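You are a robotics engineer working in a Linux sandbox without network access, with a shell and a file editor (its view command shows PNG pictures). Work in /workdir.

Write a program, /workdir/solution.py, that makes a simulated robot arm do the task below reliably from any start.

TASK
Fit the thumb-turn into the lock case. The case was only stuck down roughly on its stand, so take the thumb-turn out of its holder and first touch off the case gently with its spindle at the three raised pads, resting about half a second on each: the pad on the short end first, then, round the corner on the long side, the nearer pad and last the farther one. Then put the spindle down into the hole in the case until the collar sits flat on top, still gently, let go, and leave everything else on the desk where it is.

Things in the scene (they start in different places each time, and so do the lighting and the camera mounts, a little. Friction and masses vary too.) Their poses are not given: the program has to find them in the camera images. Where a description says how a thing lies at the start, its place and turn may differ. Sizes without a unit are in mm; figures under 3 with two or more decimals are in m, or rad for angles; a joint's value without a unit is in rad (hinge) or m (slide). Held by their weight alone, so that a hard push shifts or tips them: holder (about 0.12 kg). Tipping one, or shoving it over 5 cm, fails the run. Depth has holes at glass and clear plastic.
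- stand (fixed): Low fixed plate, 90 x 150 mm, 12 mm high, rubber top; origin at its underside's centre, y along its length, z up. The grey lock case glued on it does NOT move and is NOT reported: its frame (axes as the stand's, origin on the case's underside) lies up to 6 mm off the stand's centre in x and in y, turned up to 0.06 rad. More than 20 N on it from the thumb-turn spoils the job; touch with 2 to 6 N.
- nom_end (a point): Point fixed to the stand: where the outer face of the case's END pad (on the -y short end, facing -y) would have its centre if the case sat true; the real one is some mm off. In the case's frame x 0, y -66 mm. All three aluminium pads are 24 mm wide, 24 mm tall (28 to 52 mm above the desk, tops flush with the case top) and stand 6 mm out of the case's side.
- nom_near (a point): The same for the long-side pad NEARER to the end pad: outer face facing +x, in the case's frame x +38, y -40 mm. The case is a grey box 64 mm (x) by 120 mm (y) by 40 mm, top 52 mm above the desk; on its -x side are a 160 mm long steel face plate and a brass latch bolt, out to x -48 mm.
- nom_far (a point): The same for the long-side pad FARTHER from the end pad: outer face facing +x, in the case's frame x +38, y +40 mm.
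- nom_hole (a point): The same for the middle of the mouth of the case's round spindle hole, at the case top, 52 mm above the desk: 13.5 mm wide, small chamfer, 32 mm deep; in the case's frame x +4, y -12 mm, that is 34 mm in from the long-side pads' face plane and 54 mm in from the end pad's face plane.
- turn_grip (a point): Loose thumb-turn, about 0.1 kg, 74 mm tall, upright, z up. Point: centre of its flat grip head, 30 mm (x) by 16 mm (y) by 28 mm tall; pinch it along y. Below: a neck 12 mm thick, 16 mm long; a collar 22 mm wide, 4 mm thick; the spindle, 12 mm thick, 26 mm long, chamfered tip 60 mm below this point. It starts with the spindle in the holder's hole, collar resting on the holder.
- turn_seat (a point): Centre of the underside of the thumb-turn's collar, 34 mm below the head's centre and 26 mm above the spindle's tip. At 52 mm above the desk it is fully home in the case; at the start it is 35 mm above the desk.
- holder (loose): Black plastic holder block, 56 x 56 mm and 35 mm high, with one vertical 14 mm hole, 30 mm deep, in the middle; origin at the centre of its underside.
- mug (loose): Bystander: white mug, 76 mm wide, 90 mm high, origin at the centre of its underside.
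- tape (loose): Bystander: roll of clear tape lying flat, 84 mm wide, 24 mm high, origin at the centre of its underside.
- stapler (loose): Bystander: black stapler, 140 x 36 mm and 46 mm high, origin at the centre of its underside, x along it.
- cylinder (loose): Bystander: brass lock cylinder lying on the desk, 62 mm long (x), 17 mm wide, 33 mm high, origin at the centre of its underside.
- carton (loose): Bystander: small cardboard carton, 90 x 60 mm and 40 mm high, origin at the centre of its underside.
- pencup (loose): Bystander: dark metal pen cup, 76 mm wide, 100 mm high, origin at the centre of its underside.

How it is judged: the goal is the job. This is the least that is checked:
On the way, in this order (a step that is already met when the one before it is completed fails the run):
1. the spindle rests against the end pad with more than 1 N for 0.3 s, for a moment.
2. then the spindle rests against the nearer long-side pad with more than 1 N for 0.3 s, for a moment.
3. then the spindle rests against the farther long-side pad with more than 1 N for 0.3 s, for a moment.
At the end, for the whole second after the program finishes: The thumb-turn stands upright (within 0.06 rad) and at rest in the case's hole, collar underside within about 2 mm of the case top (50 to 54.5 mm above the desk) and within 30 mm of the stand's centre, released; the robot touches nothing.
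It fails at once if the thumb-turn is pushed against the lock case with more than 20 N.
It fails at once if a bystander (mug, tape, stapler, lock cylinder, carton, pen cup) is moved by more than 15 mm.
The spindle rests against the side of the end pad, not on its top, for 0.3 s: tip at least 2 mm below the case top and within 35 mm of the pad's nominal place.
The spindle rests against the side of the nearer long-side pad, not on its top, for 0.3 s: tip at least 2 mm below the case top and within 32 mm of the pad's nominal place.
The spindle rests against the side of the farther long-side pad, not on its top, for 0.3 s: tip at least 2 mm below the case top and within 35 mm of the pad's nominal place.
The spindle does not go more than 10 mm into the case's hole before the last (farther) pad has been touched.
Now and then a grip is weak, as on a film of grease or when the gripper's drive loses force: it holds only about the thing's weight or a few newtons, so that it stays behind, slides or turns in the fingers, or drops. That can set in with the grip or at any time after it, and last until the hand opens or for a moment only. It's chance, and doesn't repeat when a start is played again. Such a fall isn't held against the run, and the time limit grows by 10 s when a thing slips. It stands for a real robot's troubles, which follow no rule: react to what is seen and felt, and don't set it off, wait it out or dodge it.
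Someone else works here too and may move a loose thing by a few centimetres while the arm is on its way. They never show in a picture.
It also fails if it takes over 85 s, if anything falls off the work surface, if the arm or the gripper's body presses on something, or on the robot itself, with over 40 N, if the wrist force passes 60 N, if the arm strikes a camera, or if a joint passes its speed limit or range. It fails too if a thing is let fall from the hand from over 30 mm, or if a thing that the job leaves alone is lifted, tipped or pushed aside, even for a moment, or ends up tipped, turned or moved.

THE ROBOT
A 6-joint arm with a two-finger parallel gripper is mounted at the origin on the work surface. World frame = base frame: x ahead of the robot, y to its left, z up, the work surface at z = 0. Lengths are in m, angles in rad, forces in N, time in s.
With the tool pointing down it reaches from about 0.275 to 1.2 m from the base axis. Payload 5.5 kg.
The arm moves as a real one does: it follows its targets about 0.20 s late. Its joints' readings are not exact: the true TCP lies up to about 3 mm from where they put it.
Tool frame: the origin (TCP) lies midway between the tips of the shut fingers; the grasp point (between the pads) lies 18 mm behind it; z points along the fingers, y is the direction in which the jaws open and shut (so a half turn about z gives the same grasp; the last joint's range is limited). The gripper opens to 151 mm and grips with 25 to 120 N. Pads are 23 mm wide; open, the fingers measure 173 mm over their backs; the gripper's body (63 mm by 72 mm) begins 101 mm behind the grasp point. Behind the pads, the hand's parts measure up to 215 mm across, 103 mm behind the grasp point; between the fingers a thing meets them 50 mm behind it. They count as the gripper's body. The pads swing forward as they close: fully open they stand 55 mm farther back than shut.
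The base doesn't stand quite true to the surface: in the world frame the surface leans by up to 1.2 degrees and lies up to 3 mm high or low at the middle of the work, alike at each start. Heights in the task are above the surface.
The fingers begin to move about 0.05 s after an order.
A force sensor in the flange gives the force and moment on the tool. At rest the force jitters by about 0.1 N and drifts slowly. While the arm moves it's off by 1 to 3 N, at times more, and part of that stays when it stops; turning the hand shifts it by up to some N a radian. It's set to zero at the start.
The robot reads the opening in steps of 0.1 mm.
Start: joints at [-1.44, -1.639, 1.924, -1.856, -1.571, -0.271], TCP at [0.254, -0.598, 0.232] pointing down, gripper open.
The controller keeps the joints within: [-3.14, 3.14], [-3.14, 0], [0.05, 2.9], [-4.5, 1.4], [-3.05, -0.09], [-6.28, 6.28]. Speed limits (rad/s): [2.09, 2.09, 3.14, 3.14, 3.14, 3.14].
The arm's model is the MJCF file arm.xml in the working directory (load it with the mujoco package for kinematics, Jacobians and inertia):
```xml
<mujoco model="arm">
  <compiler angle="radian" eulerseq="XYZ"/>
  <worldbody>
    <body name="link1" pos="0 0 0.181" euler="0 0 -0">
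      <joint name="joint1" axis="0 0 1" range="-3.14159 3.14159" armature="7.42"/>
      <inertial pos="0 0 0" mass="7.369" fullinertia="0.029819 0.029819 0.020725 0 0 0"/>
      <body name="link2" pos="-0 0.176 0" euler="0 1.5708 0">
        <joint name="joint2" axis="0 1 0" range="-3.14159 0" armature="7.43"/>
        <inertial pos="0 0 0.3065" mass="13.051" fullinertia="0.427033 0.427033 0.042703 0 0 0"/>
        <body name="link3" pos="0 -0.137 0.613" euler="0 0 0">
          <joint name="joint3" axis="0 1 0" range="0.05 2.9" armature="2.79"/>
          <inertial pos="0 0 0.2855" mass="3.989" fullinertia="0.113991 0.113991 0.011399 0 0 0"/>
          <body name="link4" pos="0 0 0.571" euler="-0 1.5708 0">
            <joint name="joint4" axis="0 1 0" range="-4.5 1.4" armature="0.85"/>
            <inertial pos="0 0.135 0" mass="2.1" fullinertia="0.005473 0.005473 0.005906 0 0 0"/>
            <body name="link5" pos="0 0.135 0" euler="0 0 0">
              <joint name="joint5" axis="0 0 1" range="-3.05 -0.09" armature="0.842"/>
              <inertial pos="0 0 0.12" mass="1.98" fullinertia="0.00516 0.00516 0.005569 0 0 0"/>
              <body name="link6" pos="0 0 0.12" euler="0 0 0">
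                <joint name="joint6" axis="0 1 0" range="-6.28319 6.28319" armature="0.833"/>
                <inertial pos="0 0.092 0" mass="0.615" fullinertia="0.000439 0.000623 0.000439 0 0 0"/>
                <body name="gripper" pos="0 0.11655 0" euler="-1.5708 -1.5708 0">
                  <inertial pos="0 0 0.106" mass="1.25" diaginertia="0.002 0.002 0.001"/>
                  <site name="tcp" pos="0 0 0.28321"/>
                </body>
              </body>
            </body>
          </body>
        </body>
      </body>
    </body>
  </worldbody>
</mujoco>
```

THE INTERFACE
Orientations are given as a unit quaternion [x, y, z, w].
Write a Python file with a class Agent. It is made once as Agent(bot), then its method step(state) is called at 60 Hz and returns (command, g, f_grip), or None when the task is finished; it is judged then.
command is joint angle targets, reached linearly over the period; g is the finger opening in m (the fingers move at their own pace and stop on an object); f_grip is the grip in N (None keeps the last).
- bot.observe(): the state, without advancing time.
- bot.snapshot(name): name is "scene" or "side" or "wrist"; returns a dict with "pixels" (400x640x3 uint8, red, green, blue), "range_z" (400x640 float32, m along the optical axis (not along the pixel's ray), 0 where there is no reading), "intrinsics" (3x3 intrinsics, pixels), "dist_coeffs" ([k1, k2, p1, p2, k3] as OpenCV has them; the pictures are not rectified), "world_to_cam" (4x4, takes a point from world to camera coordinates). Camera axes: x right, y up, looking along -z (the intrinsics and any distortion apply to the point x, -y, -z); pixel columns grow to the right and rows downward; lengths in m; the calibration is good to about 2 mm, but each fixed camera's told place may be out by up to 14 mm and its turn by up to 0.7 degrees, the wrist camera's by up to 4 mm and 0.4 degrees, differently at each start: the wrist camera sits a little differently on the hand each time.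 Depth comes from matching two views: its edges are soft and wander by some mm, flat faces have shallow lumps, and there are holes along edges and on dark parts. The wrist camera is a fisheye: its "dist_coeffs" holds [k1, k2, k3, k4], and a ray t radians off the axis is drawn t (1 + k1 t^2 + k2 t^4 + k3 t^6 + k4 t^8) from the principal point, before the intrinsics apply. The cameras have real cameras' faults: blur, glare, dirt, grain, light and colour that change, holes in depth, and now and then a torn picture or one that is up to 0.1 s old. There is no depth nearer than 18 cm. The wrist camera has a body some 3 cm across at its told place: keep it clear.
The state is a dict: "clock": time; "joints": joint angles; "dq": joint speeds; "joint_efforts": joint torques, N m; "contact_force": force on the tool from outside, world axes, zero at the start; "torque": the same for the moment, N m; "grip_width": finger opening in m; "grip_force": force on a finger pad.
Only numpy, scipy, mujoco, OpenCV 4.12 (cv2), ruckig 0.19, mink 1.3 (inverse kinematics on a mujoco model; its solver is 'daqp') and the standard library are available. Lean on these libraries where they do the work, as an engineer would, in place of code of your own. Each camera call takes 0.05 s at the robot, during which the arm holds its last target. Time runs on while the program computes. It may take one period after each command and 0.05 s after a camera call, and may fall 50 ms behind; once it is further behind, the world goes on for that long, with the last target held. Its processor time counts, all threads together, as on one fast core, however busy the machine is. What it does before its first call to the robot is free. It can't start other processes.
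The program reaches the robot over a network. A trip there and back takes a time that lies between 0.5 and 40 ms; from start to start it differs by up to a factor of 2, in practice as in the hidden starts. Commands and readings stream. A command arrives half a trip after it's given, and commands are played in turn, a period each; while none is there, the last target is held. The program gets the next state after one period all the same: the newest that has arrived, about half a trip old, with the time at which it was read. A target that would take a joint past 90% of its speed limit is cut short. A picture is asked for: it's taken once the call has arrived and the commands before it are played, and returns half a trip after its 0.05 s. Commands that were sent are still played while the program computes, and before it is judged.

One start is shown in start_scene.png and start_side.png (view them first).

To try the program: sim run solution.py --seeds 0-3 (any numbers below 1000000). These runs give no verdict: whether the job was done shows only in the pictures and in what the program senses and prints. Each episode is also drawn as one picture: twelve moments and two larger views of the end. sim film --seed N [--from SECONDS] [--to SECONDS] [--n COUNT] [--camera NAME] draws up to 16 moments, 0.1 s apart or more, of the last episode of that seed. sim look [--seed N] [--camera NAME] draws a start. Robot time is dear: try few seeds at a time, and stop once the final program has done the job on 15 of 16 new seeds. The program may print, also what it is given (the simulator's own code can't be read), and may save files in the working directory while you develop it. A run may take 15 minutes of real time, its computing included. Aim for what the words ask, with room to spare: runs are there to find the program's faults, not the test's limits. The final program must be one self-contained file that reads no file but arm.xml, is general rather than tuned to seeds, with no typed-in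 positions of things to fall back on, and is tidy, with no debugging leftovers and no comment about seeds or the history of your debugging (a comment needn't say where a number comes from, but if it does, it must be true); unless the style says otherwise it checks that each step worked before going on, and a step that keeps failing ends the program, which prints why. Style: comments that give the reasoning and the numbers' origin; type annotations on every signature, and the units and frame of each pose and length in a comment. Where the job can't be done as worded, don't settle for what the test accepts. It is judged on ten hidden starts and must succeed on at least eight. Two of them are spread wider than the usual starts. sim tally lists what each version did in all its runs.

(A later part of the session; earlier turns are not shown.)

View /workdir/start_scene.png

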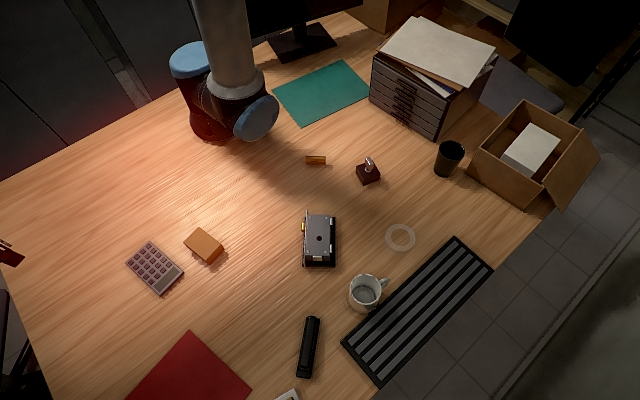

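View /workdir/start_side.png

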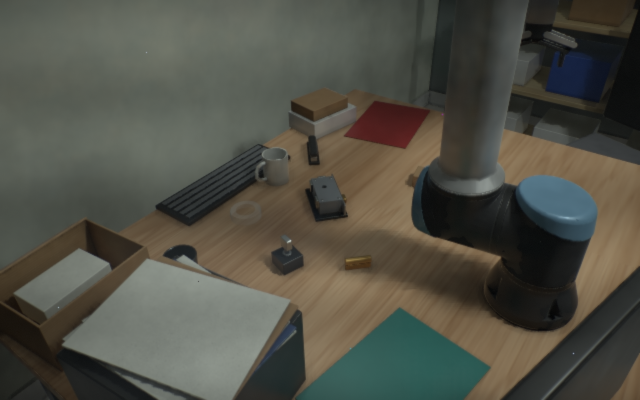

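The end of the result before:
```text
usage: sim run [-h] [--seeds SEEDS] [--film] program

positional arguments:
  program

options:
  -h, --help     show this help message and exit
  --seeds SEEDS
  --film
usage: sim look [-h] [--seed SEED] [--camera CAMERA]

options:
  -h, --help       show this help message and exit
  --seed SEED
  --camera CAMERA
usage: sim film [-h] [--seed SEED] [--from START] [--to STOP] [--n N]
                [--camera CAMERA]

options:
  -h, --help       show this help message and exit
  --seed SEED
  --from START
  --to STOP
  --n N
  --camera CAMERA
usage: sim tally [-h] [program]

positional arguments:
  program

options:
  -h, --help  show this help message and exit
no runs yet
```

```bash
cd /workdir; mkdir -p dev data; cat > dev/cap0.py <<'E'
import pickle, numpy as np, time, os
class Agent:
    def __init__(s, bot):
        s.bot=bot
    def step(s, st):
        d={'st':st}
        for n in ('scene','side','wrist'):
            d[n]=[s.bot.snapshot(n) for _ in range(2)]
        k=len([f for f in os.listdir('data') if f.startswith('s0_')])
        pickle.dump(d,open(f'data/s0_{time.time():.3f}.pkl','wb'))
        np.set_printoptions(precision=4,suppress=True)
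        print(st)
        for n in ('scene','side','wrist'):
            a=d[n][0]; print(n,a['intrinsics'].ravel(),a['dist_coeffs'],'\n',np.linalg.inv(a['world_to_cam']))
        return None
E
sim run dev/cap0.py --seeds 0-3; ls data pics
```

```text
seed 0: ran (1.68 s)
  peaks (forces smoothed over 0.04 s; joint_speed as a share of its limit): {'wrist_N': 0.04, 'joint_speed': 0.0}
  printed:
    {'clock': 0.0, 'joints': array([-1.44  , -1.6387,  1.9242, -1.8563, -1.5708, -0.271 ]), 'dq': array([ 0.001 , -0.0004, -0.0018, -0.0005, -0.0014,  0.0001]), 'joint_efforts': array([  0.3717, -41.04  , -47.0619,  -4.4912,  -0.0022,   0.0013]), 'contact_force': array([0., 0., 0.]), 'torque': array([-0.0001, -0.0008,  0.0005]), 'grip_force': 0.0, 'grip_width': 0.150849}
    scene [359.5      0.     327.5389   0.     359.1111 200.       0.       0.
       1.    ] [-0.0546  0.0641  0.0003 -0.     -0.0207] 
     [[ 0.6539 -0.6584  0.3726  0.8947]
     [ 0.7565  0.5717 -0.3174 -0.2522]
     [-0.0041  0.4895  0.872   0.9499]
     [ 0.      0.      0.      1.    ]]
    side [506.9111   0.     316.1222   0.     506.3778 202.1222   0.       0.
       1.    ] [0. 0. 0. 0. 0.] 
     [[-0.7875  0.3723 -0.4911 -0.1005]
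     [-0.6158 -0.4462  0.6494  0.8948]
     [ 0.0227  0.8138  0.5807  0.8031]
     [ 0.      0.      0.      1.    ]]
    wrist [419.3   0.  319.5   0.  419.  199.5   0.    0.    1. ] [-0.012  0.     0.     0.   ] 
     [[-0.9206  0.3638  0.1422  0.3124]
     [-0.3906 -0.8571 -0.3359 -0.683 ]
     [-0.0003 -0.3648  0.9311  0.4549]
     [ 0.      0.      0.      1.    ]]
seed 1: ran (1.67 s)
  peaks (forces smoothed over 0.04 s; joint_speed as a share of its limit): {'wrist_N': 0.04, 'joint_speed': 0.0}
  printed:
    {'clock': 0.0, 'joints': array([-1.44  , -1.6387,  1.9242, -1.8563, -1.5708, -0.271 ]), 'dq': array([-0.0001,  0.0004, -0.0015,  0.0001,  0.0017,  0.0015]), 'joint_efforts': array([  0.3725, -41.0447, -47.0601,  -4.4907,   0.0018,   0.0032]), 'contact_force': array([0., 0., 0.]), 'torque': array([0.0091, 0.006 , 0.0034]), 'grip_force': 0.0, 'grip_width': 0.150849}
    scene [359.5      0.     327.5389   0.     359.1111 200.       0.       0.
       1.    ] [-0.0546  0.0641  0.0003 -0.     -0.0207] 
     [[ 0.6782 -0.6302  0.3782  0.9009]
     [ 0.7349  0.5797 -0.3519 -0.2717]
     [ 0.0025  0.5165  0.8563  0.9041]
     [ 0.      0.      0.      1.    ]]
    side [506.9111   0.     316.1222   0.     506.3778 202.1222   0.       0.
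       1.    ] [0. 0. 0. 0. 0.] 
     [[-0.8059  0.3385 -0.4857 -0.1008]
     [-0.5919 -0.4739  0.652   0.9084]
     [-0.0095  0.8129  0.5823  0.8183]
     [ 0.      0.      0.      1.    ]]
    wrist [419.3   0.  319.5   0.  419.  199.5   0.    0.    1. ] [-0.012  0.     0.     0.   ] 
     [[-0.9206  0.3638  0.1422  0.3124]
     [-0.3906 -0.8571 -0.3359 -0.683 ]
     [-0.0003 -0.3648  0.9311  0.4549]
     [ 0.      0.      0.      1.    ]]
seed 2: ran (1.66 s)
  peaks (forces smoothed over 0.04 s; joint_speed as a share of its limit): {'wrist_N': 0.04, 'joint_speed': 0.0}
  printed:
    {'clock': 0.0, 'joints': array([-1.44  , -1.6387,  1.9242, -1.8563, -1.5708, -0.271 ]), 'dq': array([-0.0003, -0.0006,  0.0009,  0.0007,  0.0009, -0.0011]), 'joint_efforts': array([  0.3718, -41.0479, -47.062 ,  -4.4913,  -0.0019,  -0.0027]), 'contact_force': array([0., 0., 0.]), 'torque': array([-0.0001,  0.0013,  0.001 ]), 'grip_force': 0.0, 'grip_width': 0.150849}
    scene [359.5      0.     327.5389   0.     359.1111 200.       0.       0.
       1.    ] [-0.0546  0.0641  0.0003 -0.     -0.0207] 
     [[ 0.6403 -0.6677  0.3797  0.9114]
     [ 0.768   0.5647 -0.3022 -0.2398]
     [-0.0126  0.4852  0.8743  0.9276]
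     [ 0.      0.      0.      1.    ]]
    side [506.9111   0.     316.1222   0.     506.3778 202.1222   0.       0.
       1.    ] [0. 0. 0. 0. 0.] 
     [[-0.7915  0.3572 -0.4959 -0.1023]
     [-0.6111 -0.4588  0.645   0.9175]
     [ 0.0029  0.8136  0.5815  0.8414]
     [ 0.      0.      0.      1.    ]]
    wrist [419.3   0.  319.5   0.  419.  199.5   0.    0.    1. ] [-0.012  0.     0.     0.   ] 
     [[-0.9206  0.3638  0.1422  0.3124]
     [-0.3906 -0.8571 -0.3359 -0.683 ]
     [-0.0003 -0.3648  0.9311  0.4549]
     [ 0.      0.      0.      1.    ]]
seed 3: ran (1.66 s)
  peaks (forces smoothed over 0.04 s; joint_speed as a share of its limit): {'wrist_N': 0.04, 'joint_speed': 0.0}
  printed:
    {'clock': 0.0, 'joints': array([-1.44  , -1.6387,  1.9242, -1.8563, -1.5708, -0.271 ]), 'dq': array([-0.0006,  0.0009,  0.    ,  0.001 , -0.0004, -0.0007]), 'joint_efforts': array([  0.3687, -41.0532, -47.0628,  -4.4873,  -0.0002,  -0.0007]), 'contact_force': array([0., 0., 0.]), 'torque': array([-0.0071,  0.0011,  0.0054]), 'grip_force': 0.0, 'grip_width': 0.150849}
    scene [359.5      0.     327.5389   0.     359.1111 200.       0.       0.
       1.    ] [-0.0546  0.0641  0.0003 -0.     -0.0207] 
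     [[ 0.6464 -0.6634  0.3768  0.9132]
     [ 0.7629  0.5693 -0.3065 -0.2534]
     [-0.0112  0.4856  0.8741  0.9296]
     [ 0.      0.      0.      1.    ]]
    side [506.9111   0.     316.1222   0.     506.3778 202.1222   0.       0.
       1.    ] [0. 0. 0. 0. 0.] 
     [[-0.799   0.3423 -0.4943 -0.1212]
     [-0.601  -0.4301  0.6737  0.9263]
     [ 0.018   0.8354  0.5494  0.8072]
     [ 0.      0.      0.      1.    ]]
    wrist [419.3   0.  319.5   0.  419.  199.5   0.    0.    1. ] [-0.012  0.     0.     0.   ] 
     [[-0.9206  0.3638  0.1422  0.3124]
     [-0.3906 -0.8571 -0.3359 -0.683 ]
     [-0.0003 -0.3648  0.9311  0.4549]
     [ 0.      0.      0.      1.    ]]
4 run
data:
s0_1799212789.227.pkl
s0_1799212789.240.pkl
s0_1799212789.264.pkl
s0_1799212789.299.pkl

pics:
```

```bash
cd /workdir; cat > dev/v0.py <<'E'
import pickle,glob,cv2,numpy as np
rows=[]
for f in sorted(glob.glob('data/s0_*')):
    d=pickle.load(open(f,'rb'))
    rows.append(np.hstack([d[n][0]['pixels'][...,::-1] for n in ('scene','side','wrist')]))
cv2.imwrite('pics/a.png',np.vstack(rows))
# height maps
def cloud(a):
    K=a['intrinsics'];D=np.array(a['dist_coeffs'],float)
    uv=np.stack(np.meshgrid(np.arange(640.),np.arange(400.)),-1).reshape(-1,1,2)
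    n=(cv2.fisheye.undistortPoints(uv,K,D) if len(D)==4 else cv2.undistortPoints(uv,K,D)).reshape(400,640,2)
    z=a['range_z'];P=np.stack([n[...,0]*z,-n[...,1]*z,-z],-1)
    T=np.linalg.inv(a['world_to_cam']);return P@T[:3,:3].T+T[:3,3]
rows=[]
for f in sorted(glob.glob('data/s0_*')):
    d=pickle.load(open(f,'rb'));r=[]
    for n in ('scene','side','wrist'):
        P=cloud(d[n][0]);im=cv2.applyColorMap(np.clip((P[...,2]+.03)/.13*255,0,255).astype('u1'),cv2.COLORMAP_TURBO);im[d[n][0]['range_z']==0]=0;r.append(im)
    rows.append(np.hstack(r))
cv2.imwrite('pics/b.png',np.vstack(rows))
E
python dev/v0.py; for s in 4 5 6 7 8 9; do sim look --seed $s; done
```

View /workdir/pics/a.png

View /workdir/pics/b.png

```text
picture: /workdir/pics/look_1.png
picture: /workdir/pics/look_2.png
picture: /workdir/pics/look_3.png
picture: /workdir/pics/look_4.png
picture: /workdir/pics/look_5.png
picture: /workdir/pics/look_6.png
```

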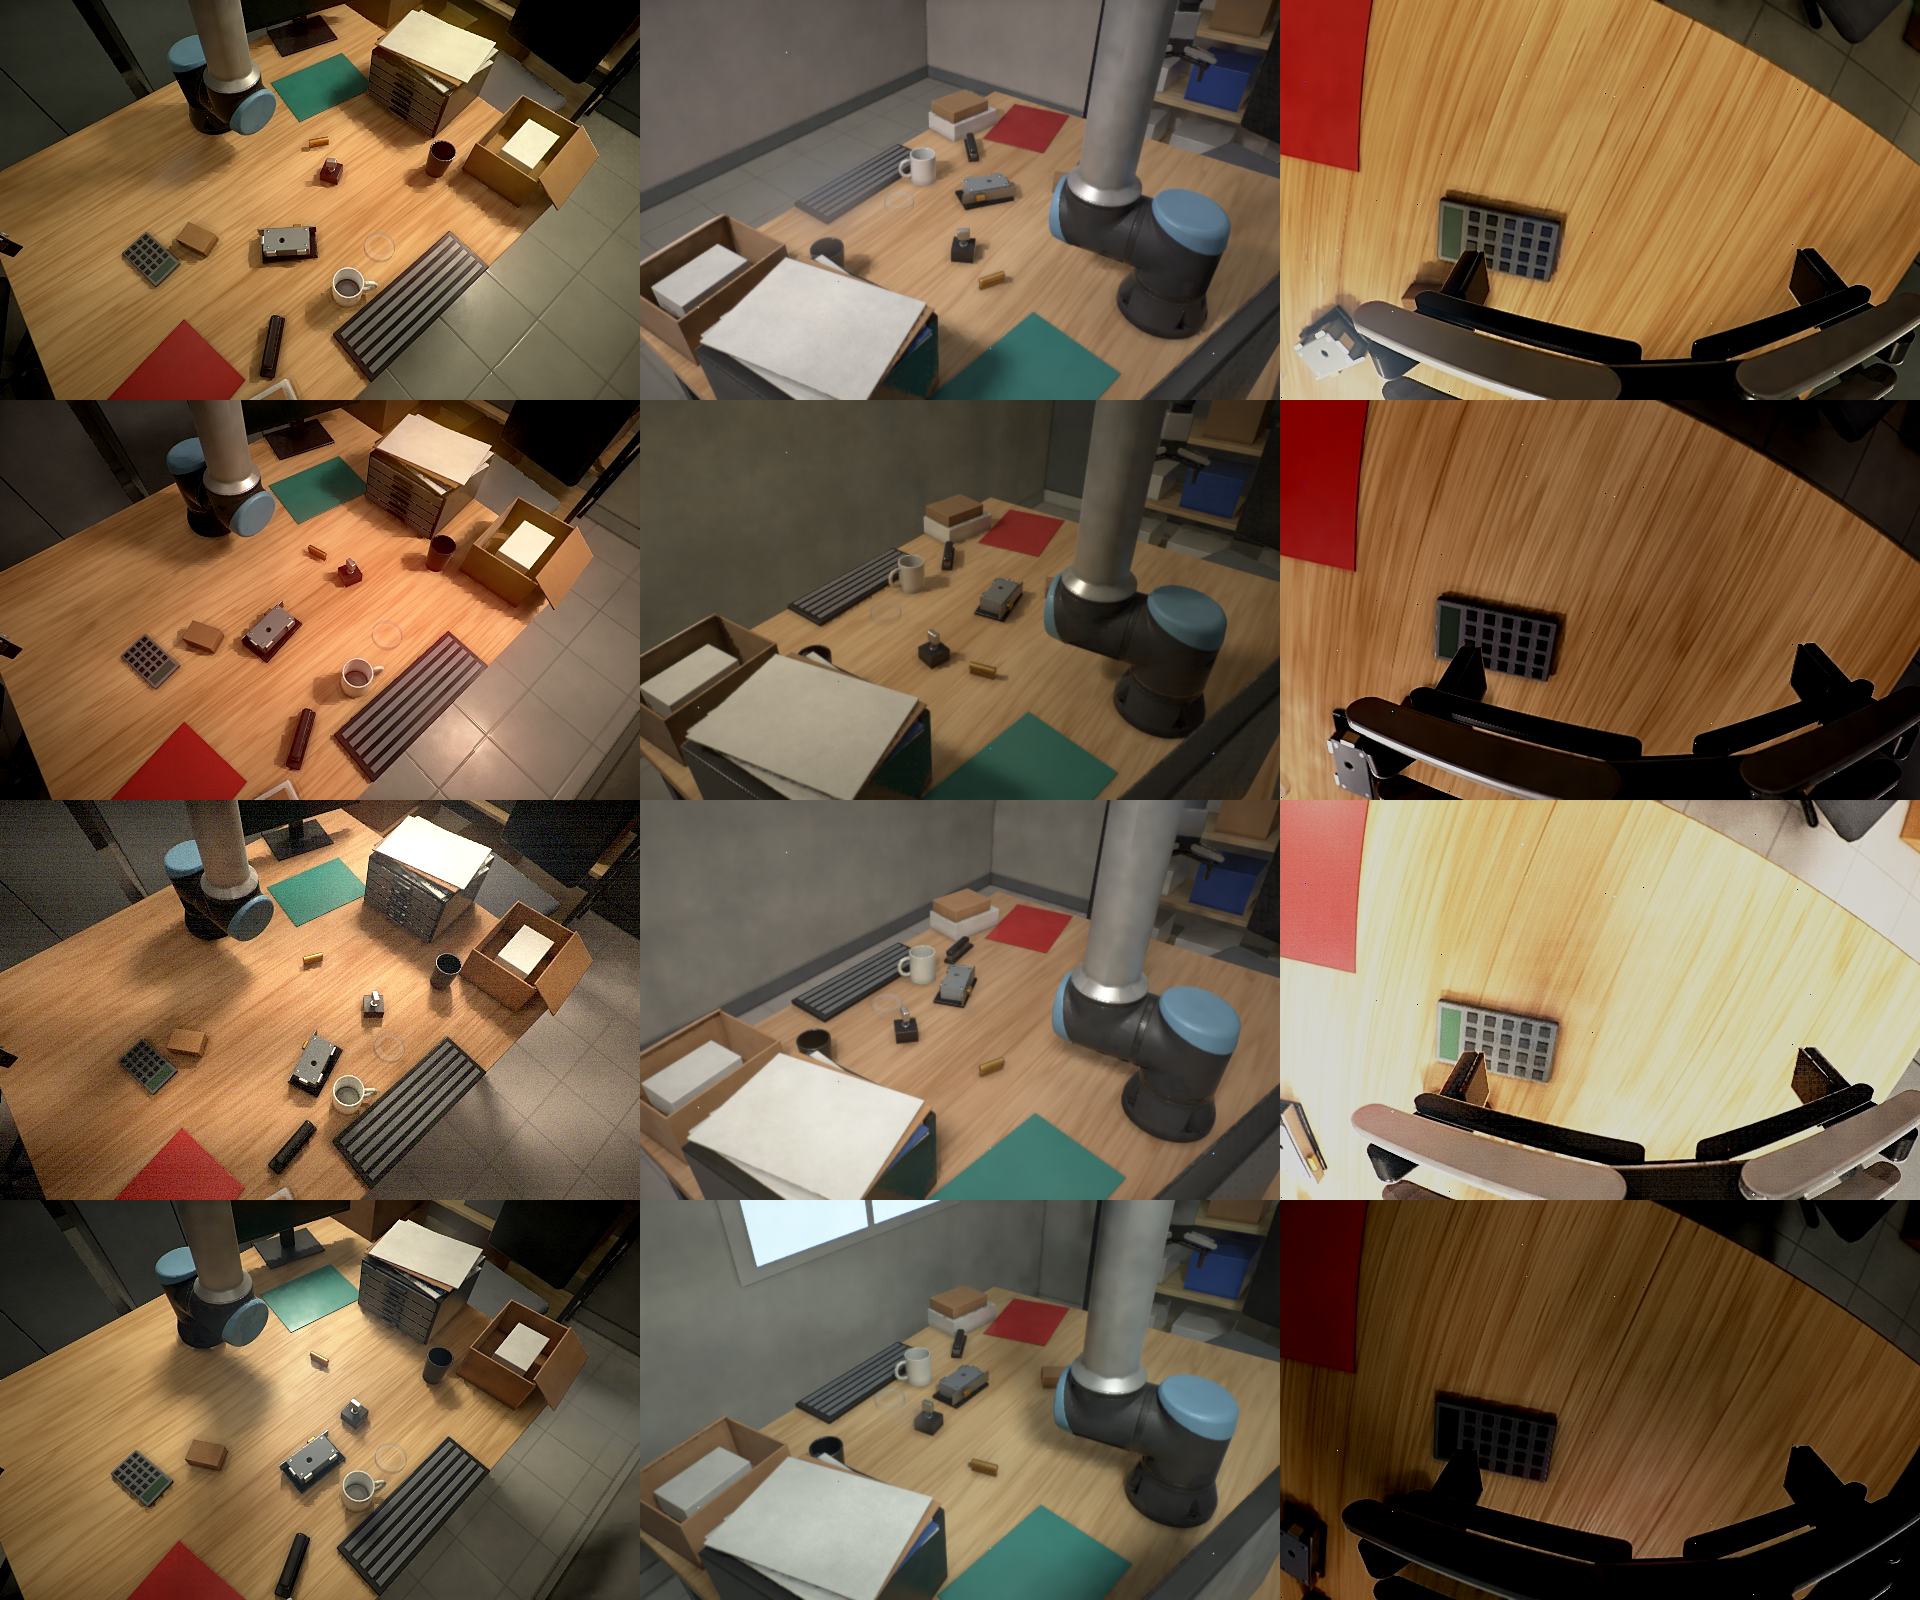

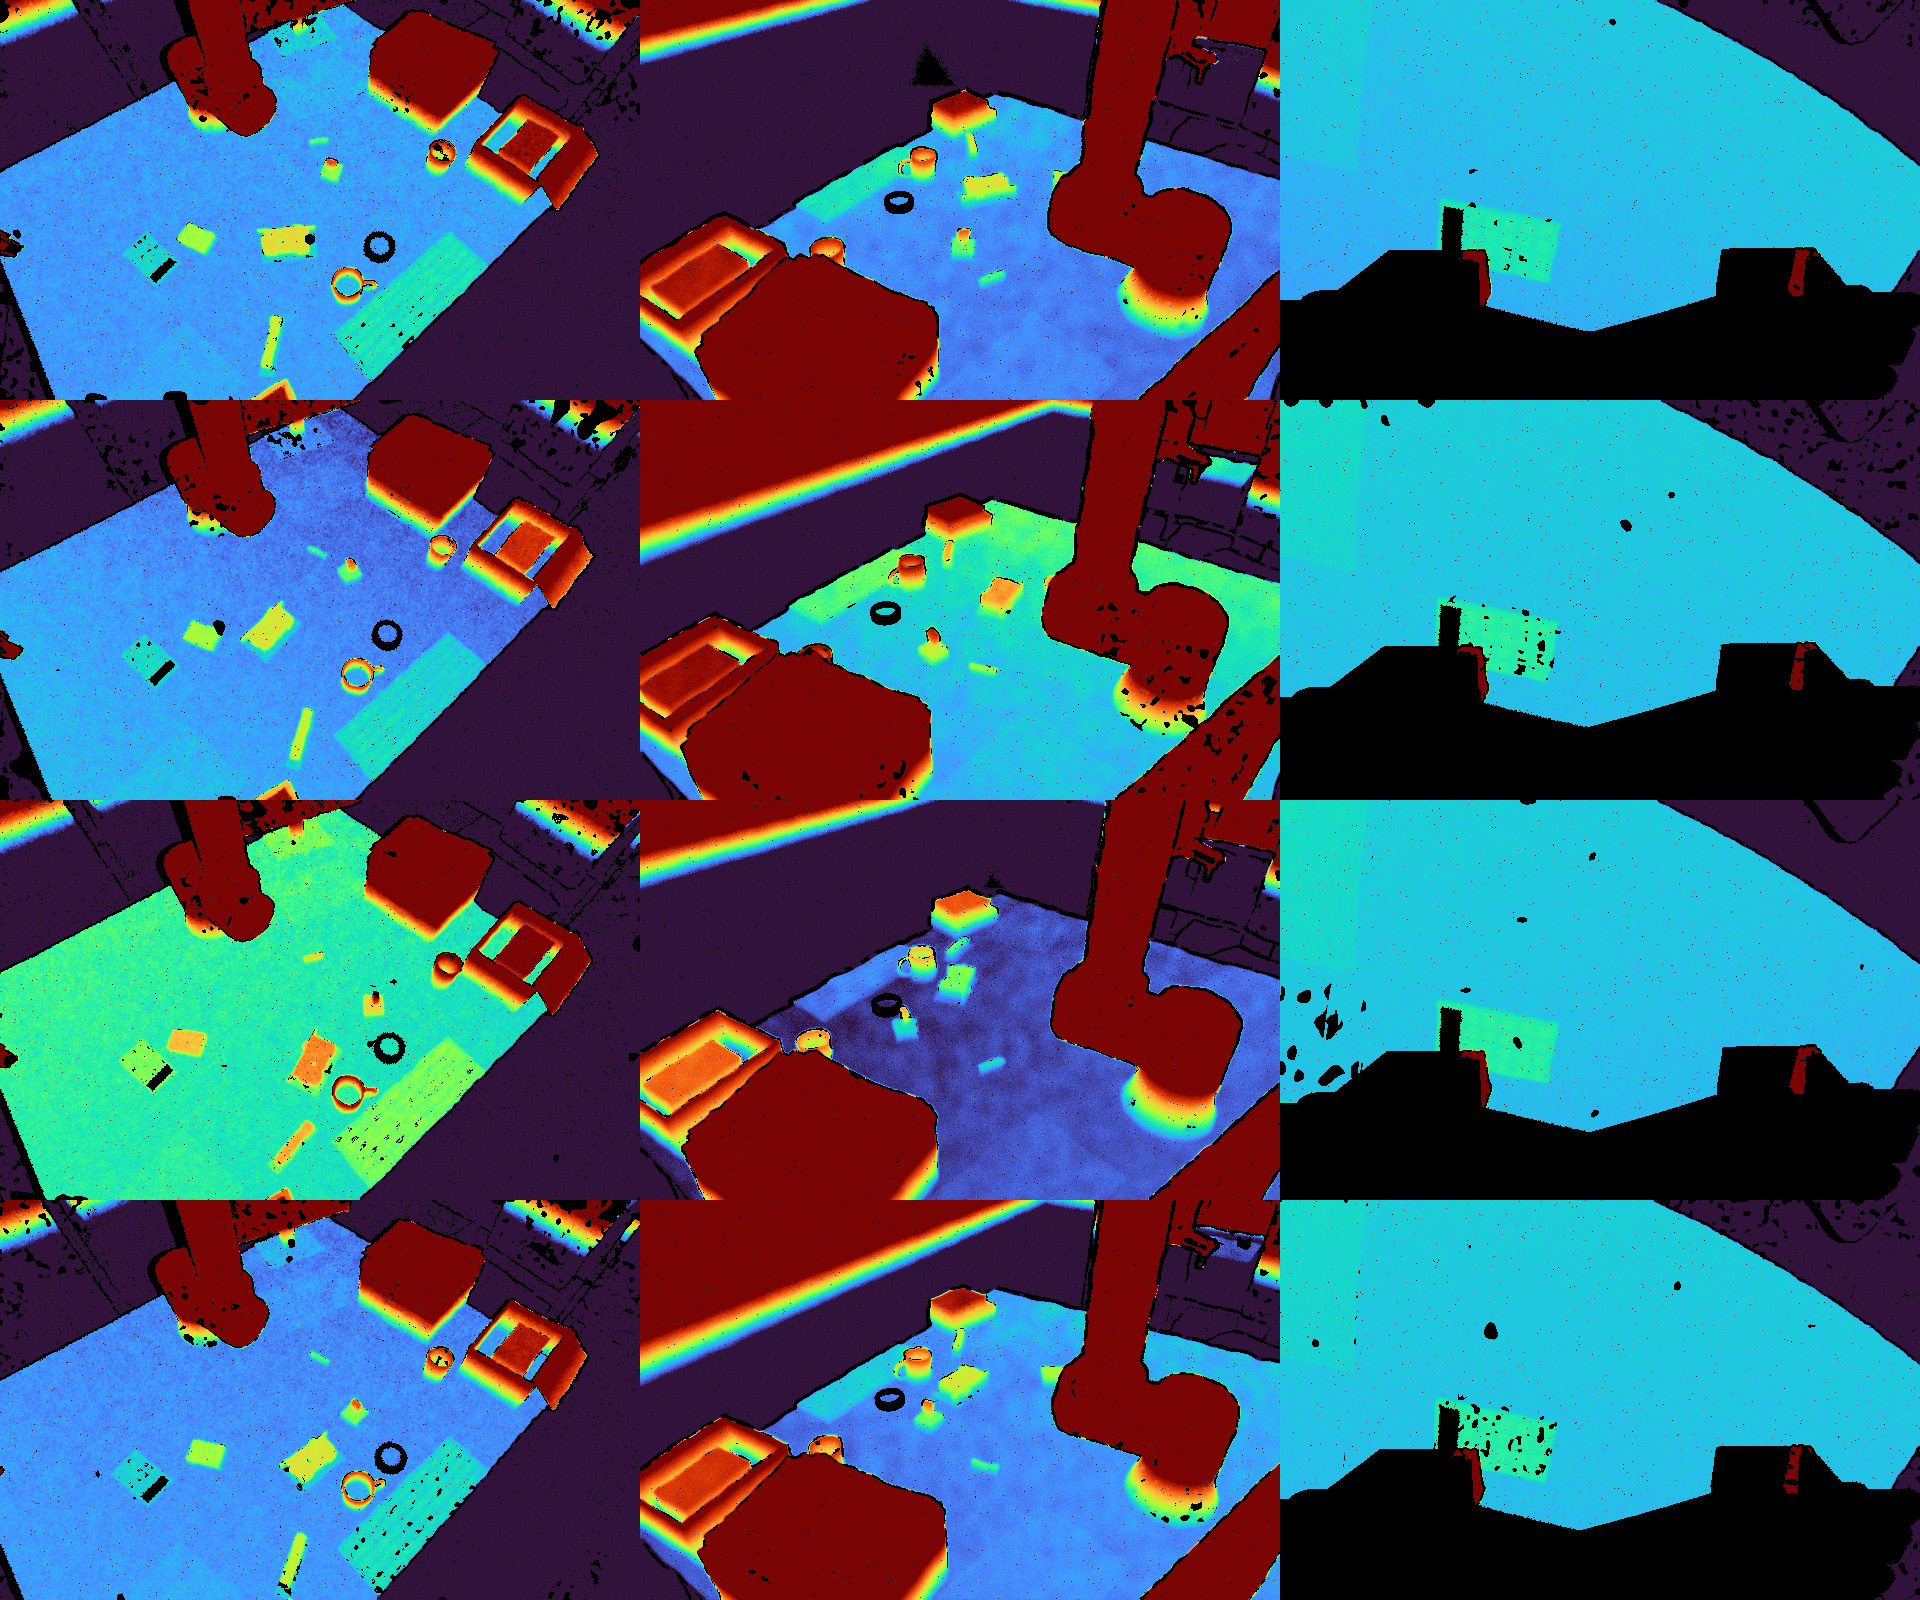

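```bash
cd /workdir; python -c "
import cv2,numpy as np
I=[cv2.imread(f'pics/look_{i}.png') for i in range(1,7)];print(I[0].shape)
cv2.imwrite('pics/a.png',np.vstack([np.hstack(I[:3]),np.hstack(I[3:])]))
import mujoco,pickle,glob
m=mujoco.MjModel.from_xml_path('arm.xml');d=mujoco.MjData(m)
D=pickle.load(open(sorted(glob.glob('data/s0*'))[0],'rb'))
d.qpos[:]=D['st']['joints'];mujoco.mj_forward(m,d)
T=np.eye(4);T[:3,:3]=d.site_xmat[0].reshape(3,3);T[:3,3]=d.site_xpos[0]
np.set_printoptions(precision=4,suppress=True)
print(T);print(np.linalg.inv(T)@np.linalg.inv(D['wrist'][0]['world_to_cam']))
print(D['wrist'][0].keys())
"
```

View /workdir/pics/a.png

```text
(400, 640, 3)
[[ 0.3911 -0.9204 -0.      0.2542]
 [-0.9204 -0.3911  0.     -0.5982]
 [-0.      0.     -1.      0.232 ]
 [ 0.      0.      0.      1.    ]]
[[-0.0005  0.9311  0.3648  0.1007]
 [ 1.      0.0004  0.0005 -0.0204]
 [ 0.0003  0.3648 -0.9311 -0.2229]
 [ 0.      0.      0.      1.    ]]
dict_keys(['pixels', 'range_z', 'intrinsics', 'dist_coeffs', 'world_to_cam'])
```

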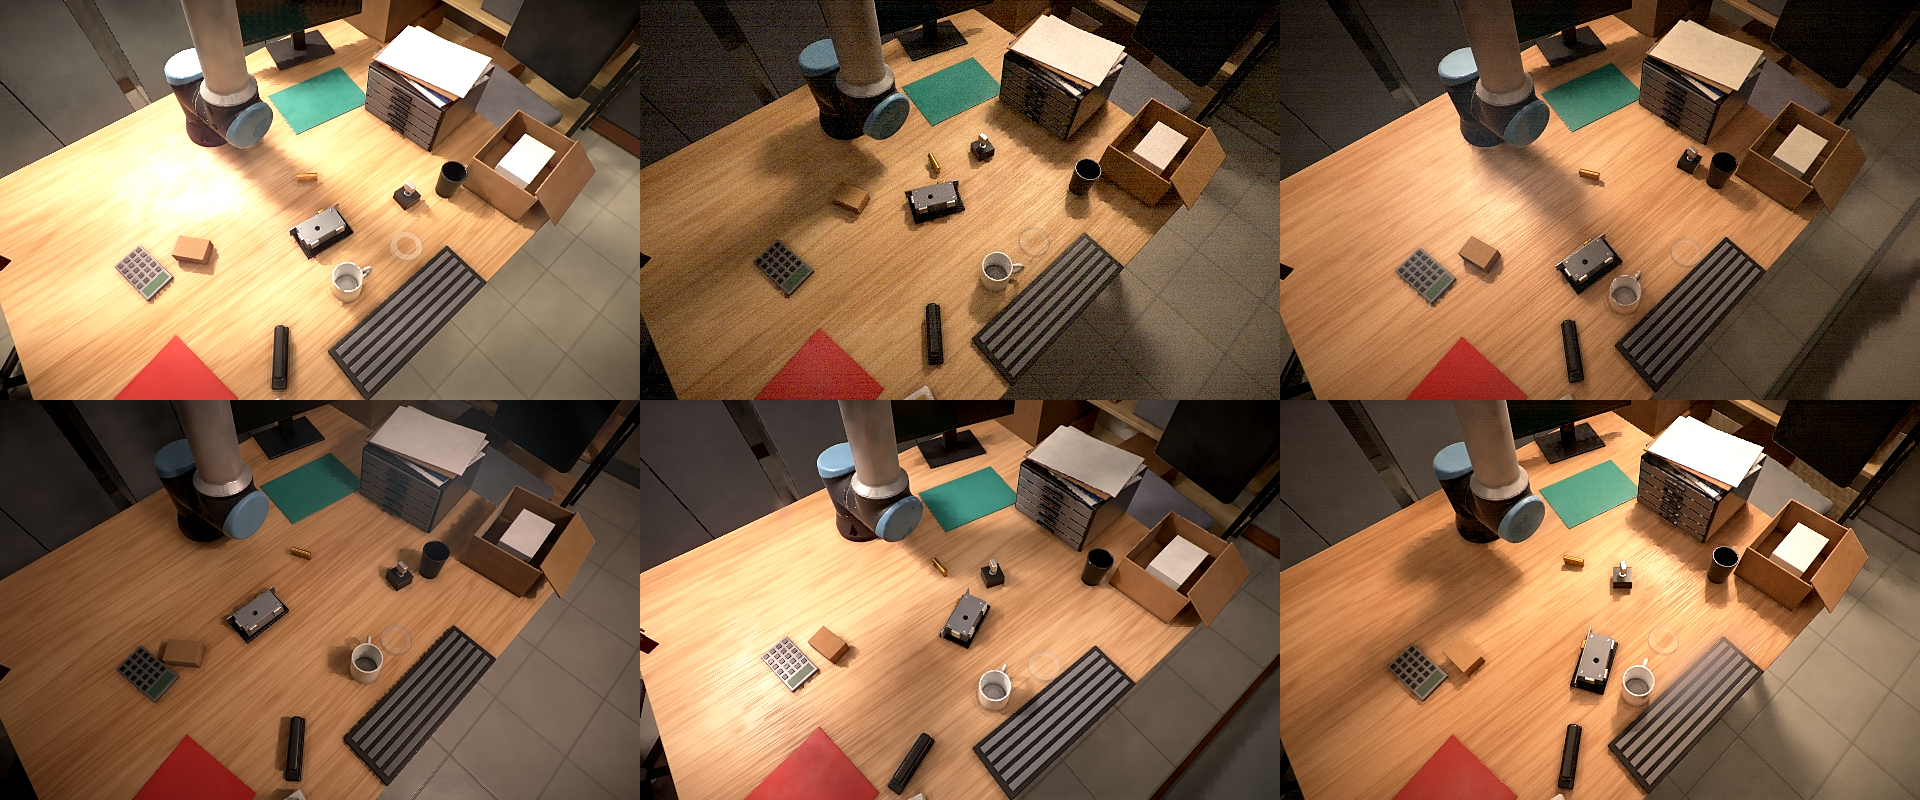

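```bash
cd /workdir; cat > dev/v1.py <<'E'
import pickle,glob,cv2,numpy as np
def cloud(a):
    K=a['intrinsics'];D=np.array(a['dist_coeffs'],float)
    uv=np.stack(np.meshgrid(np.arange(640.),np.arange(400.)),-1).reshape(-1,1,2)
    n=(cv2.fisheye.undistortPoints(uv,K,D) if len(D)==4 else cv2.undistortPoints(uv,K,D)).reshape(400,640,2)
    z=a['range_z'];P=np.stack([n[...,0]*z,-n[...,1]*z,-z],-1)
    T=np.linalg.inv(a['world_to_cam']);return (P@T[:3,:3].T+T[:3,3])[z>0]
rows=[]
for f in sorted(glob.glob('data/s0_*'))[:3]:
    d=pickle.load(open(f,'rb'));r=[]
    for n in ('scene','side'):
        P=cloud(d[n][0]);P=P[(P[:,0]>0)&(P[:,0]<1)&(abs(P[:,1]-.1)<.7)]
        Q=P[abs(P[:,2])<.04]
        for t in (.02,.01,.005,.004):
            A=np.c_[Q[:,:2],np.ones(len(Q))];c=np.linalg.lstsq(A,Q[:,2],rcond=None)[0];Q=Q[abs(A@c-Q[:,2])<t]
        print(n,c, np.std(np.c_[Q[:,:2],np.ones(len(Q))]@c-Q[:,2]))
        h=P[:,2]-P[:,:2]@c[:2]-c[2]
        H=np.full((250,350),-1.);np.maximum.at(H,((P[:,0]/.004).astype(int),((P[:,1]+.6)/.004).astype(int)),h)
        if n=='scene':print('max',H[50:200,250:300].max())
        im=cv2.applyColorMap(np.clip((H+.01)/.13*255,0,255).astype('u1'),cv2.COLORMAP_TURBO);im[H<-.5]=0
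        im[::25]=90;im[:,::25]=90
        r.append(cv2.resize(im,None,fx=2.5,fy=2.5,interpolation=0))
    rows.append(np.hstack(r))
cv2.imwrite('pics/b.png',np.vstack(rows))
E
python dev/v1.py
```

View /workdir/pics/b.png

```text
scene [ 0.00177143  0.00146752 -0.00365753] 0.001955992667454559
max 0.22032421477370331
side [ 0.00872753 -0.00425229 -0.01017997] 0.001999448242520883
scene [ 0.00444749 -0.01349736 -0.00932927] 0.0019545393693474306
max 0.22068400463908028
side [ 0.00165544 -0.02080909  0.00839775] 0.0019622963311486876
scene [-0.00641679 -0.0010049   0.01873284] 0.0019584355443501415
max 0.22106019002995791
side [-0.01014302 -0.0039095  -0.01591162] 0.001937679590978769
```

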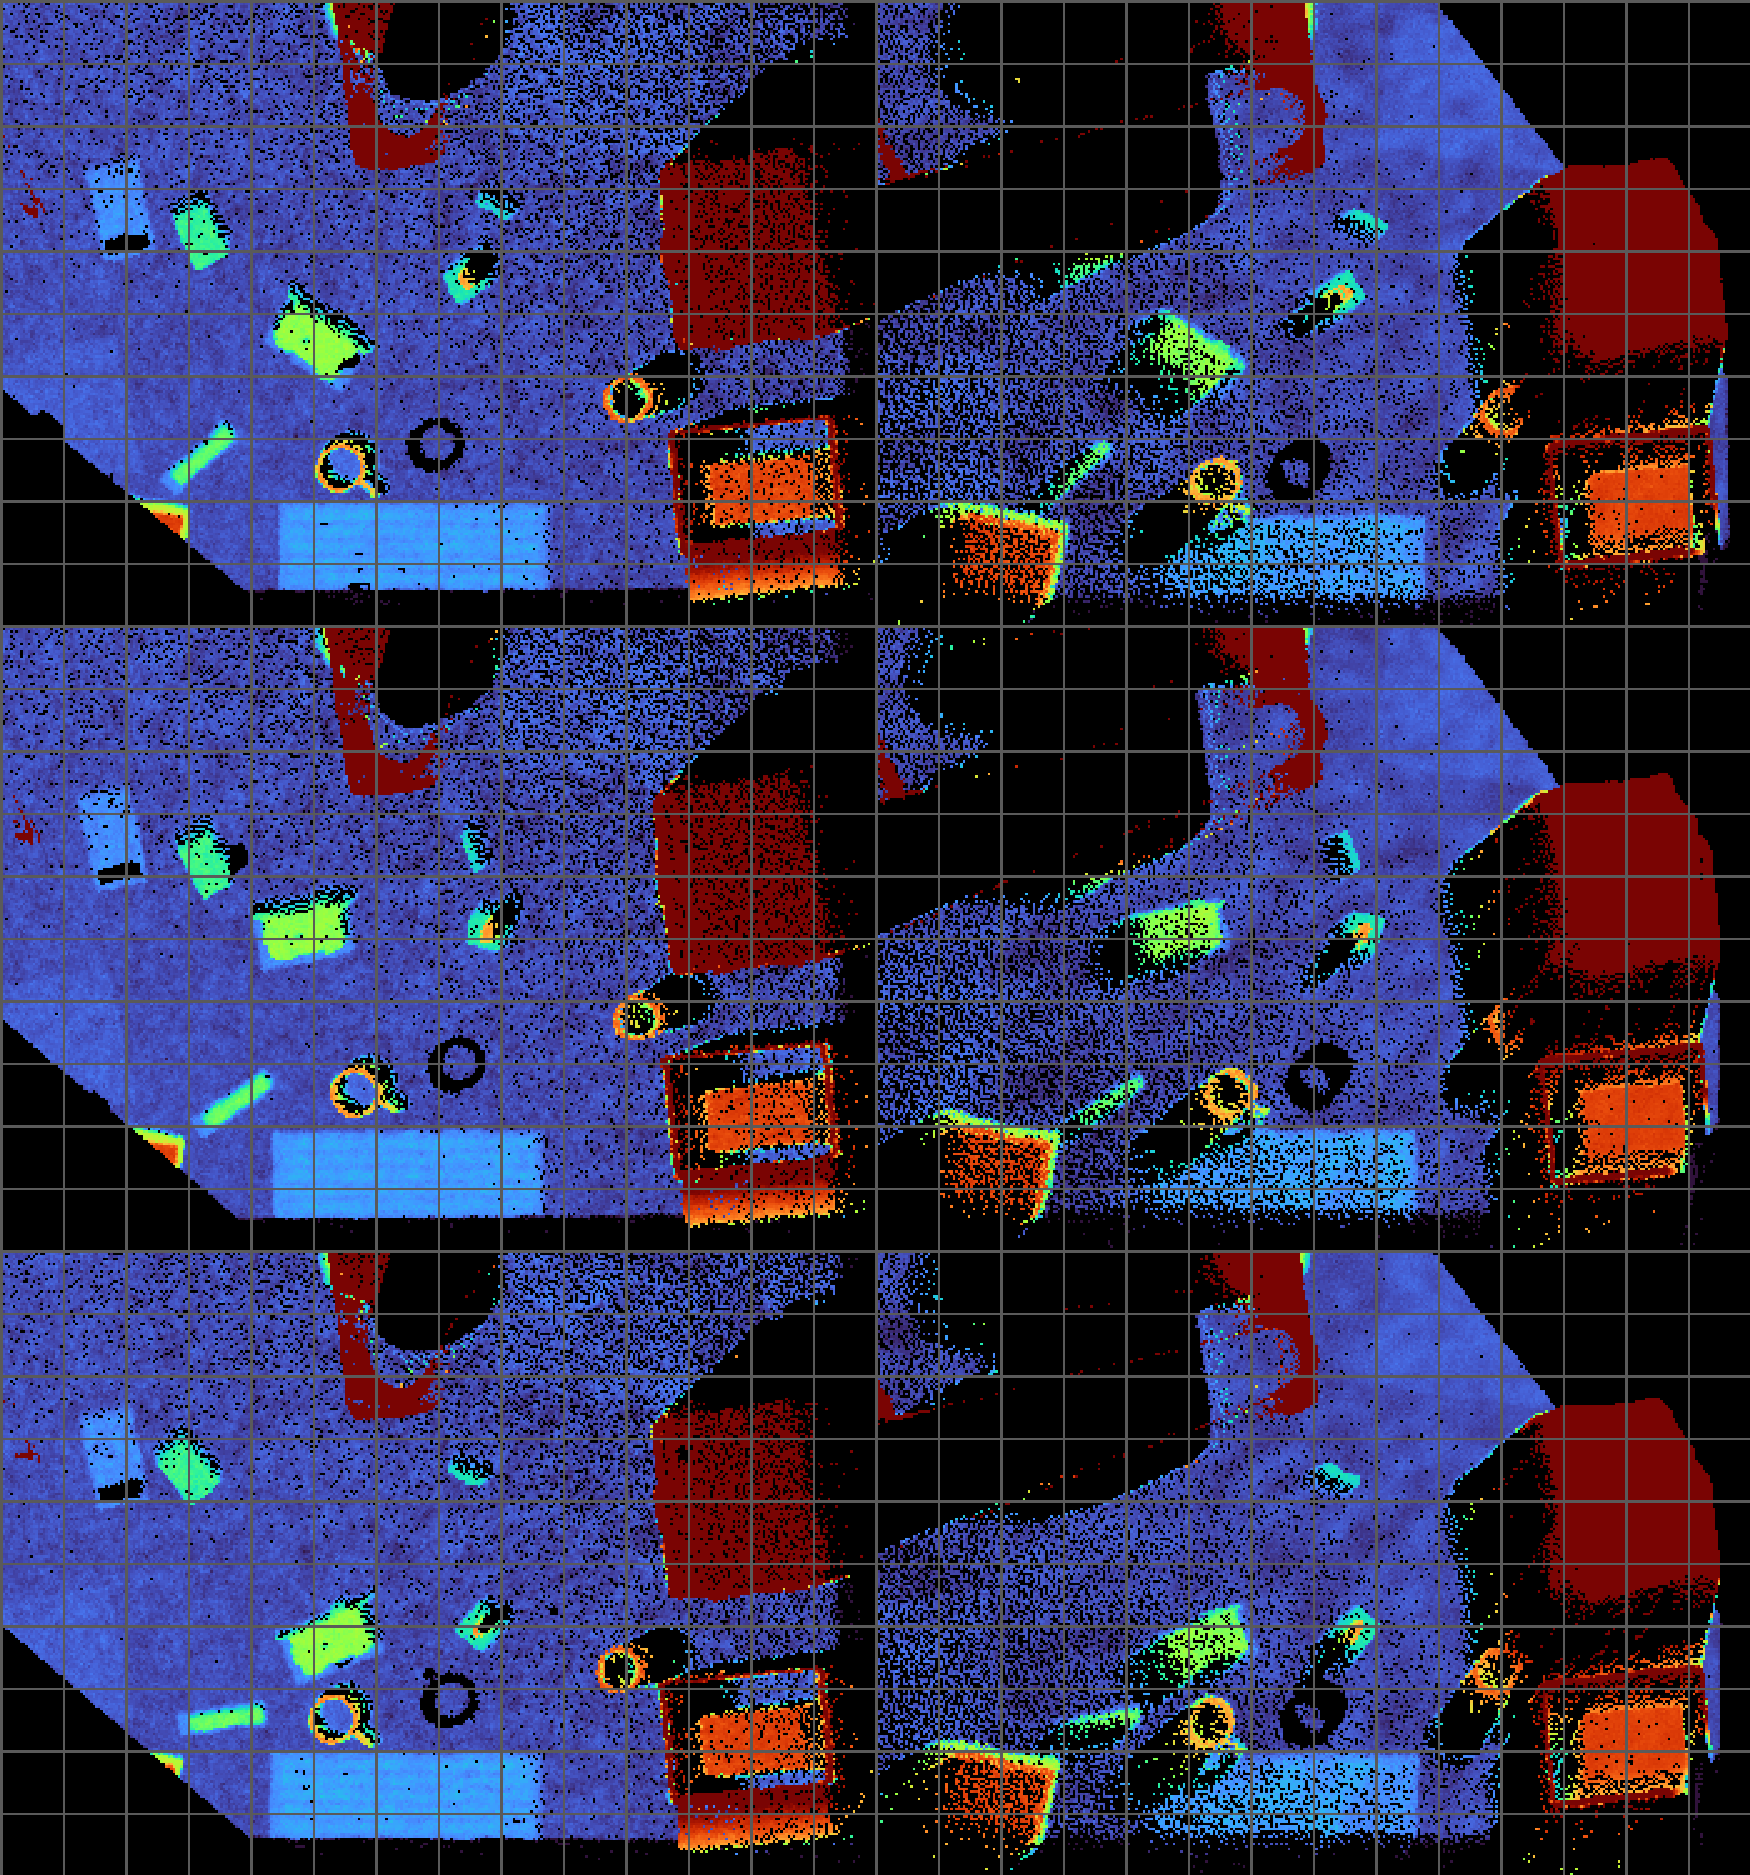

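```bash
cd /workdir; cat > dev/core.py <<'E'
import numpy as np, cv2, mujoco, mink, ruckig, time, pickle
from scipy.spatial.transform import Rotation
DT=1/60
DOWN=np.diag([1.,-1,-1])
def rot(p): return Rotation.from_euler('ZYX',p[3:6]).as_matrix()@DOWN
_r={}
def rays(a):
    K=a['intrinsics'];D=np.array(a['dist_coeffs'],float);key=K.tobytes()
    if key not in _r:
        uv=np.stack(np.meshgrid(np.arange(640.),np.arange(400.)),-1).reshape(-1,1,2)
        n=(cv2.fisheye.undistortPoints(uv,K,D) if len(D)==4 else cv2.undistortPoints(uv,K,D)).reshape(400,640,2)
        _r[key]=np.dstack([n[...,0],-n[...,1],-np.ones((400,640))]).astype('f4')
    return _r[key]
def cloud(a):
    T=np.linalg.inv(a['world_to_cam']);z=a['range_z']
    P=(rays(a)*z[...,None])@T[:3,:3].T+T[:3,3];P[z==0]=np.nan
    return P
def plane(P):
    Q=P[abs(P[:,2])<.04][::7];c=np.array([0,0,np.median(Q[:,2])]);A=np.c_[Q[:,:2],np.ones(len(Q))]
    for t in (.02,.01,.005,.004):
        k=abs(A@c-Q[:,2])<t;c=np.linalg.lstsq(A[k],Q[k,2],rcond=None)[0]
    return c
def coarse(a):
    P=cloud(a).reshape(-1,3);P=P[(P[:,0]>0.1)&(P[:,0]<1)&(abs(P[:,1])<.6)]
    c=plane(P);h=P[:,2]-P[:,:2]@c[:2]-c[2]
    H=np.full((250,300),-1.,'f4');np.maximum.at(H,((P[:,0]/.004).astype(int),((P[:,1]+.6)/.004).astype(int)),h)
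    kn=H>-.5
    def band(a,b): return ((H>a)&(H<b)).astype('f4')
    g=np.arange(-25,26)*.004;X,Y=np.meshgrid(g,g,indexing='ij')
    f=lambda m,k:cv2.filter2D(m,-1,k.astype('f4')/k.sum())
    best=(-9,)
    for y in np.arange(0,np.pi,.15):
        u=X*np.cos(y)+Y*np.sin(y);v=-X*np.sin(y)+Y*np.cos(y)
        i=(abs(u)<.034)&(abs(v)<.06);o=(abs(u)<.065)&(abs(v)<.09)&~((abs(u)<.045)&(abs(v)<.07))
        S=f(band(.045,.059)-band(-.5,.042)-band(.062,9),i)-f(band(.03,9),o)
        k=np.unravel_index(S.argmax(),S.shape)
        if S[k]>best[0]:best=(S[k],k[0]*.004+.002,k[1]*.004-.598,y)
    R=np.hypot(X,Y)
    S=f(band(.055,.092)-band(-.5,.045)-band(.095,9),R<.011)+f(band(.025,.043)-band(-.5,.015)-band(.09,9),(R>.016)&(R<.028))-2*f(band(.02,9),(R>.045)&(R<.06))
    k=np.unravel_index(S.argmax(),S.shape)
    return best,(S[k],k[0]*.004+.002,k[1]*.004-.598)
class Base:
    def __init__(s,bot):
        s.bot=bot;s.m=mujoco.MjModel.from_xml_path('arm.xml');s.d=mujoco.MjData(s.m)
        s.cfg=mink.Configuration(s.m);s.task=mink.FrameTask('tcp','site',1.,1.)
        s.g=.151;s.f=40.;s.gen=None;s.log=[];s.shots=[]
    def fk(s,q):
        s.d.qpos[:]=q;mujoco.mj_kinematics(s.m,s.d);T=np.eye(4);T[:3,:3]=s.d.site_xmat[0].reshape(3,3);T[:3,3]=s.d.site_xpos[0];return T
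    def step(s,st):
        s.st=st
        if s.gen is None:
            s.cfg.update(st['joints']);T=s.fk(st['joints'])
            s.p=np.r_[T[:3,3],Rotation.from_matrix(T[:3,:3]@DOWN).as_euler('ZYX')];s.gen=s.run()
        try: next(s.gen)
        except StopIteration:
            pickle.dump(dict(log=s.log,shots=s.shots),open(f'data/{s.name}_{time.time():.3f}.pkl','wb'));return None
        s.log.append(np.r_[st['clock'],s.p[:3],s.fk(st['joints'])[:3,3],st['contact_force'],st['torque'],st['grip_width'],st['grip_force']])
        s.task.set_target(mink.SE3.from_rotation_and_translation(mink.SO3.from_matrix(rot(s.p)),s.p[:3]))
        for _ in range(2): s.cfg.integrate_inplace(mink.solve_ik(s.cfg,[s.task],1.,'daqp',1e-9,limits=[]),1.)
        return s.cfg.q.copy(),s.g,s.f
    def move(s,p,v=.45,a=1.2):
        o=ruckig.Ruckig(6,DT);i=ruckig.InputParameter(6);out=ruckig.OutputParameter(6)
        i.current_position=list(s.p);i.target_position=list(p);i.max_velocity=[v]*3+[1.8]*3;i.max_acceleration=[a]*3+[5]*3;i.max_jerk=[a*8]*3+[30]*3
        i.synchronization=ruckig.Synchronization.Phase
        while True:
            r=o.update(i,out);s.p=np.array(out.new_position);out.pass_to_input(i);yield
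            if r!=ruckig.Result.Working:break
    def wait(s,t):
        for _ in range(int(t/DT)):yield
    def snap(s,tag,cam='wrist'):
        a=s.bot.snapshot(cam);a['tag']=tag;a['T']=s.fk(s.st['joints']);a['t']=s.st['clock'];a['w']=s.st['grip_width'];s.shots.append(a);return a
E
cat dev/core.py > dev/cap1.py; cat >> dev/cap1.py <<'E'
class Agent(Base):
    name='s1'
    def run(s):
        c,h=coarse(s.snap('scene','scene'));s.snap('side','side');print(c,h,s.st['clock'])
        yield
        print(s.st['clock'])
        s.g=.06
        for nm,o,z in(('case',c,.14),('hold',h,.14)):
            for yaw in ((-1.57,0,1.57) if nm=='case' else (1.57,0,-1.57)):
                off=.015*np.array([np.cos(yaw),np.sin(yaw)])*2.5
                yield from s.move([o[1]+off[0],o[2]+off[1],z,yaw,0,0]);yield from s.wait(.5)
                s.snap(nm);s.snap(nm);yield
        s.snap('sc2','scene');s.snap('sd2','side')
        for g in (.04,.016,0):
            s.g=g;yield from s.wait(.8);s.snap('g')
        s.snap('sc3','scene');s.snap('sd3','side')
E
sim run dev/cap1.py --seeds 2-6
```

```text
seed 2: ran (16.53 s, 0.25 s of it while the program computed)
  peaks (forces smoothed over 0.04 s; joint_speed as a share of its limit): {'wrist_N': 2.46, 'joint_speed': 0.55}
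  printed:
    (np.float32(0.86399496), np.float64(0.546), np.float64(-0.09799999999999998), np.float64(2.55)) (np.float32(1.3057432), np.float64(0.45), np.float64(0.14600000000000002)) 0.0
    0.3833
seed 3: ran (16.6 s, 0.25 s of it while the program computed)
  peaks (forces smoothed over 0.04 s; joint_speed as a share of its limit): {'wrist_N': 2.35, 'joint_speed': 0.56}
  printed:
    (np.float32(0.90068126), np.float64(0.49), np.float64(-0.11399999999999999), np.float64(0.15)) (np.float32(1.5050274), np.float64(0.494), np.float64(0.17800000000000005)) 0.0
    0.3833
seed 4: ran (16.91 s, 0.26 s of it while the program computed)
  peaks (forces smoothed over 0.04 s; joint_speed as a share of its limit): {'wrist_N': 2.31, 'joint_speed': 0.55}
  printed:
    (np.float32(0.87783885), np.float64(0.546), np.float64(0.026000000000000023), np.float64(3.0)) (np.float32(1.4455036), np.float64(0.622), np.float64(0.29000000000000004)) 0.0
    0.4
seed 5: ran (16.72 s, 0.24 s of it while the program computed)
  peaks (forces smoothed over 0.04 s; joint_speed as a share of its limit): {'wrist_N': 2.2, 'joint_speed': 0.55}
  printed:
    (np.float32(0.8743545), np.float64(0.454), np.float64(0.006000000000000005), np.float64(2.6999999999999997)) (np.float32(1.4863659), np.float64(0.41000000000000003), np.float64(0.2340000000000001)) 0.0
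    0.375
seed 6: ran (17.09 s, 0.23 s of it while the program computed)
  peaks (forces smoothed over 0.04 s; joint_speed as a share of its limit): {'wrist_N': 2.58, 'joint_speed': 0.55}
  printed:
    (np.float32(0.91744417), np.float64(0.618), np.float64(-0.06999999999999995), np.float64(0.0)) (np.float32(1.3116956), np.float64(0.5740000000000001), np.float64(0.382)) 0.0
    0.3583
seed 2 drawn, picture: /workdir/pics/film_9_2.png
seed 3 drawn, picture: /workdir/pics/film_9_3.png
seed 4 drawn, picture: /workdir/pics/film_9_4.png
seed 5 drawn, picture: /workdir/pics/film_9_5.png
seed 6 drawn, picture: /workdir/pics/film_9_6.png
5 run
```

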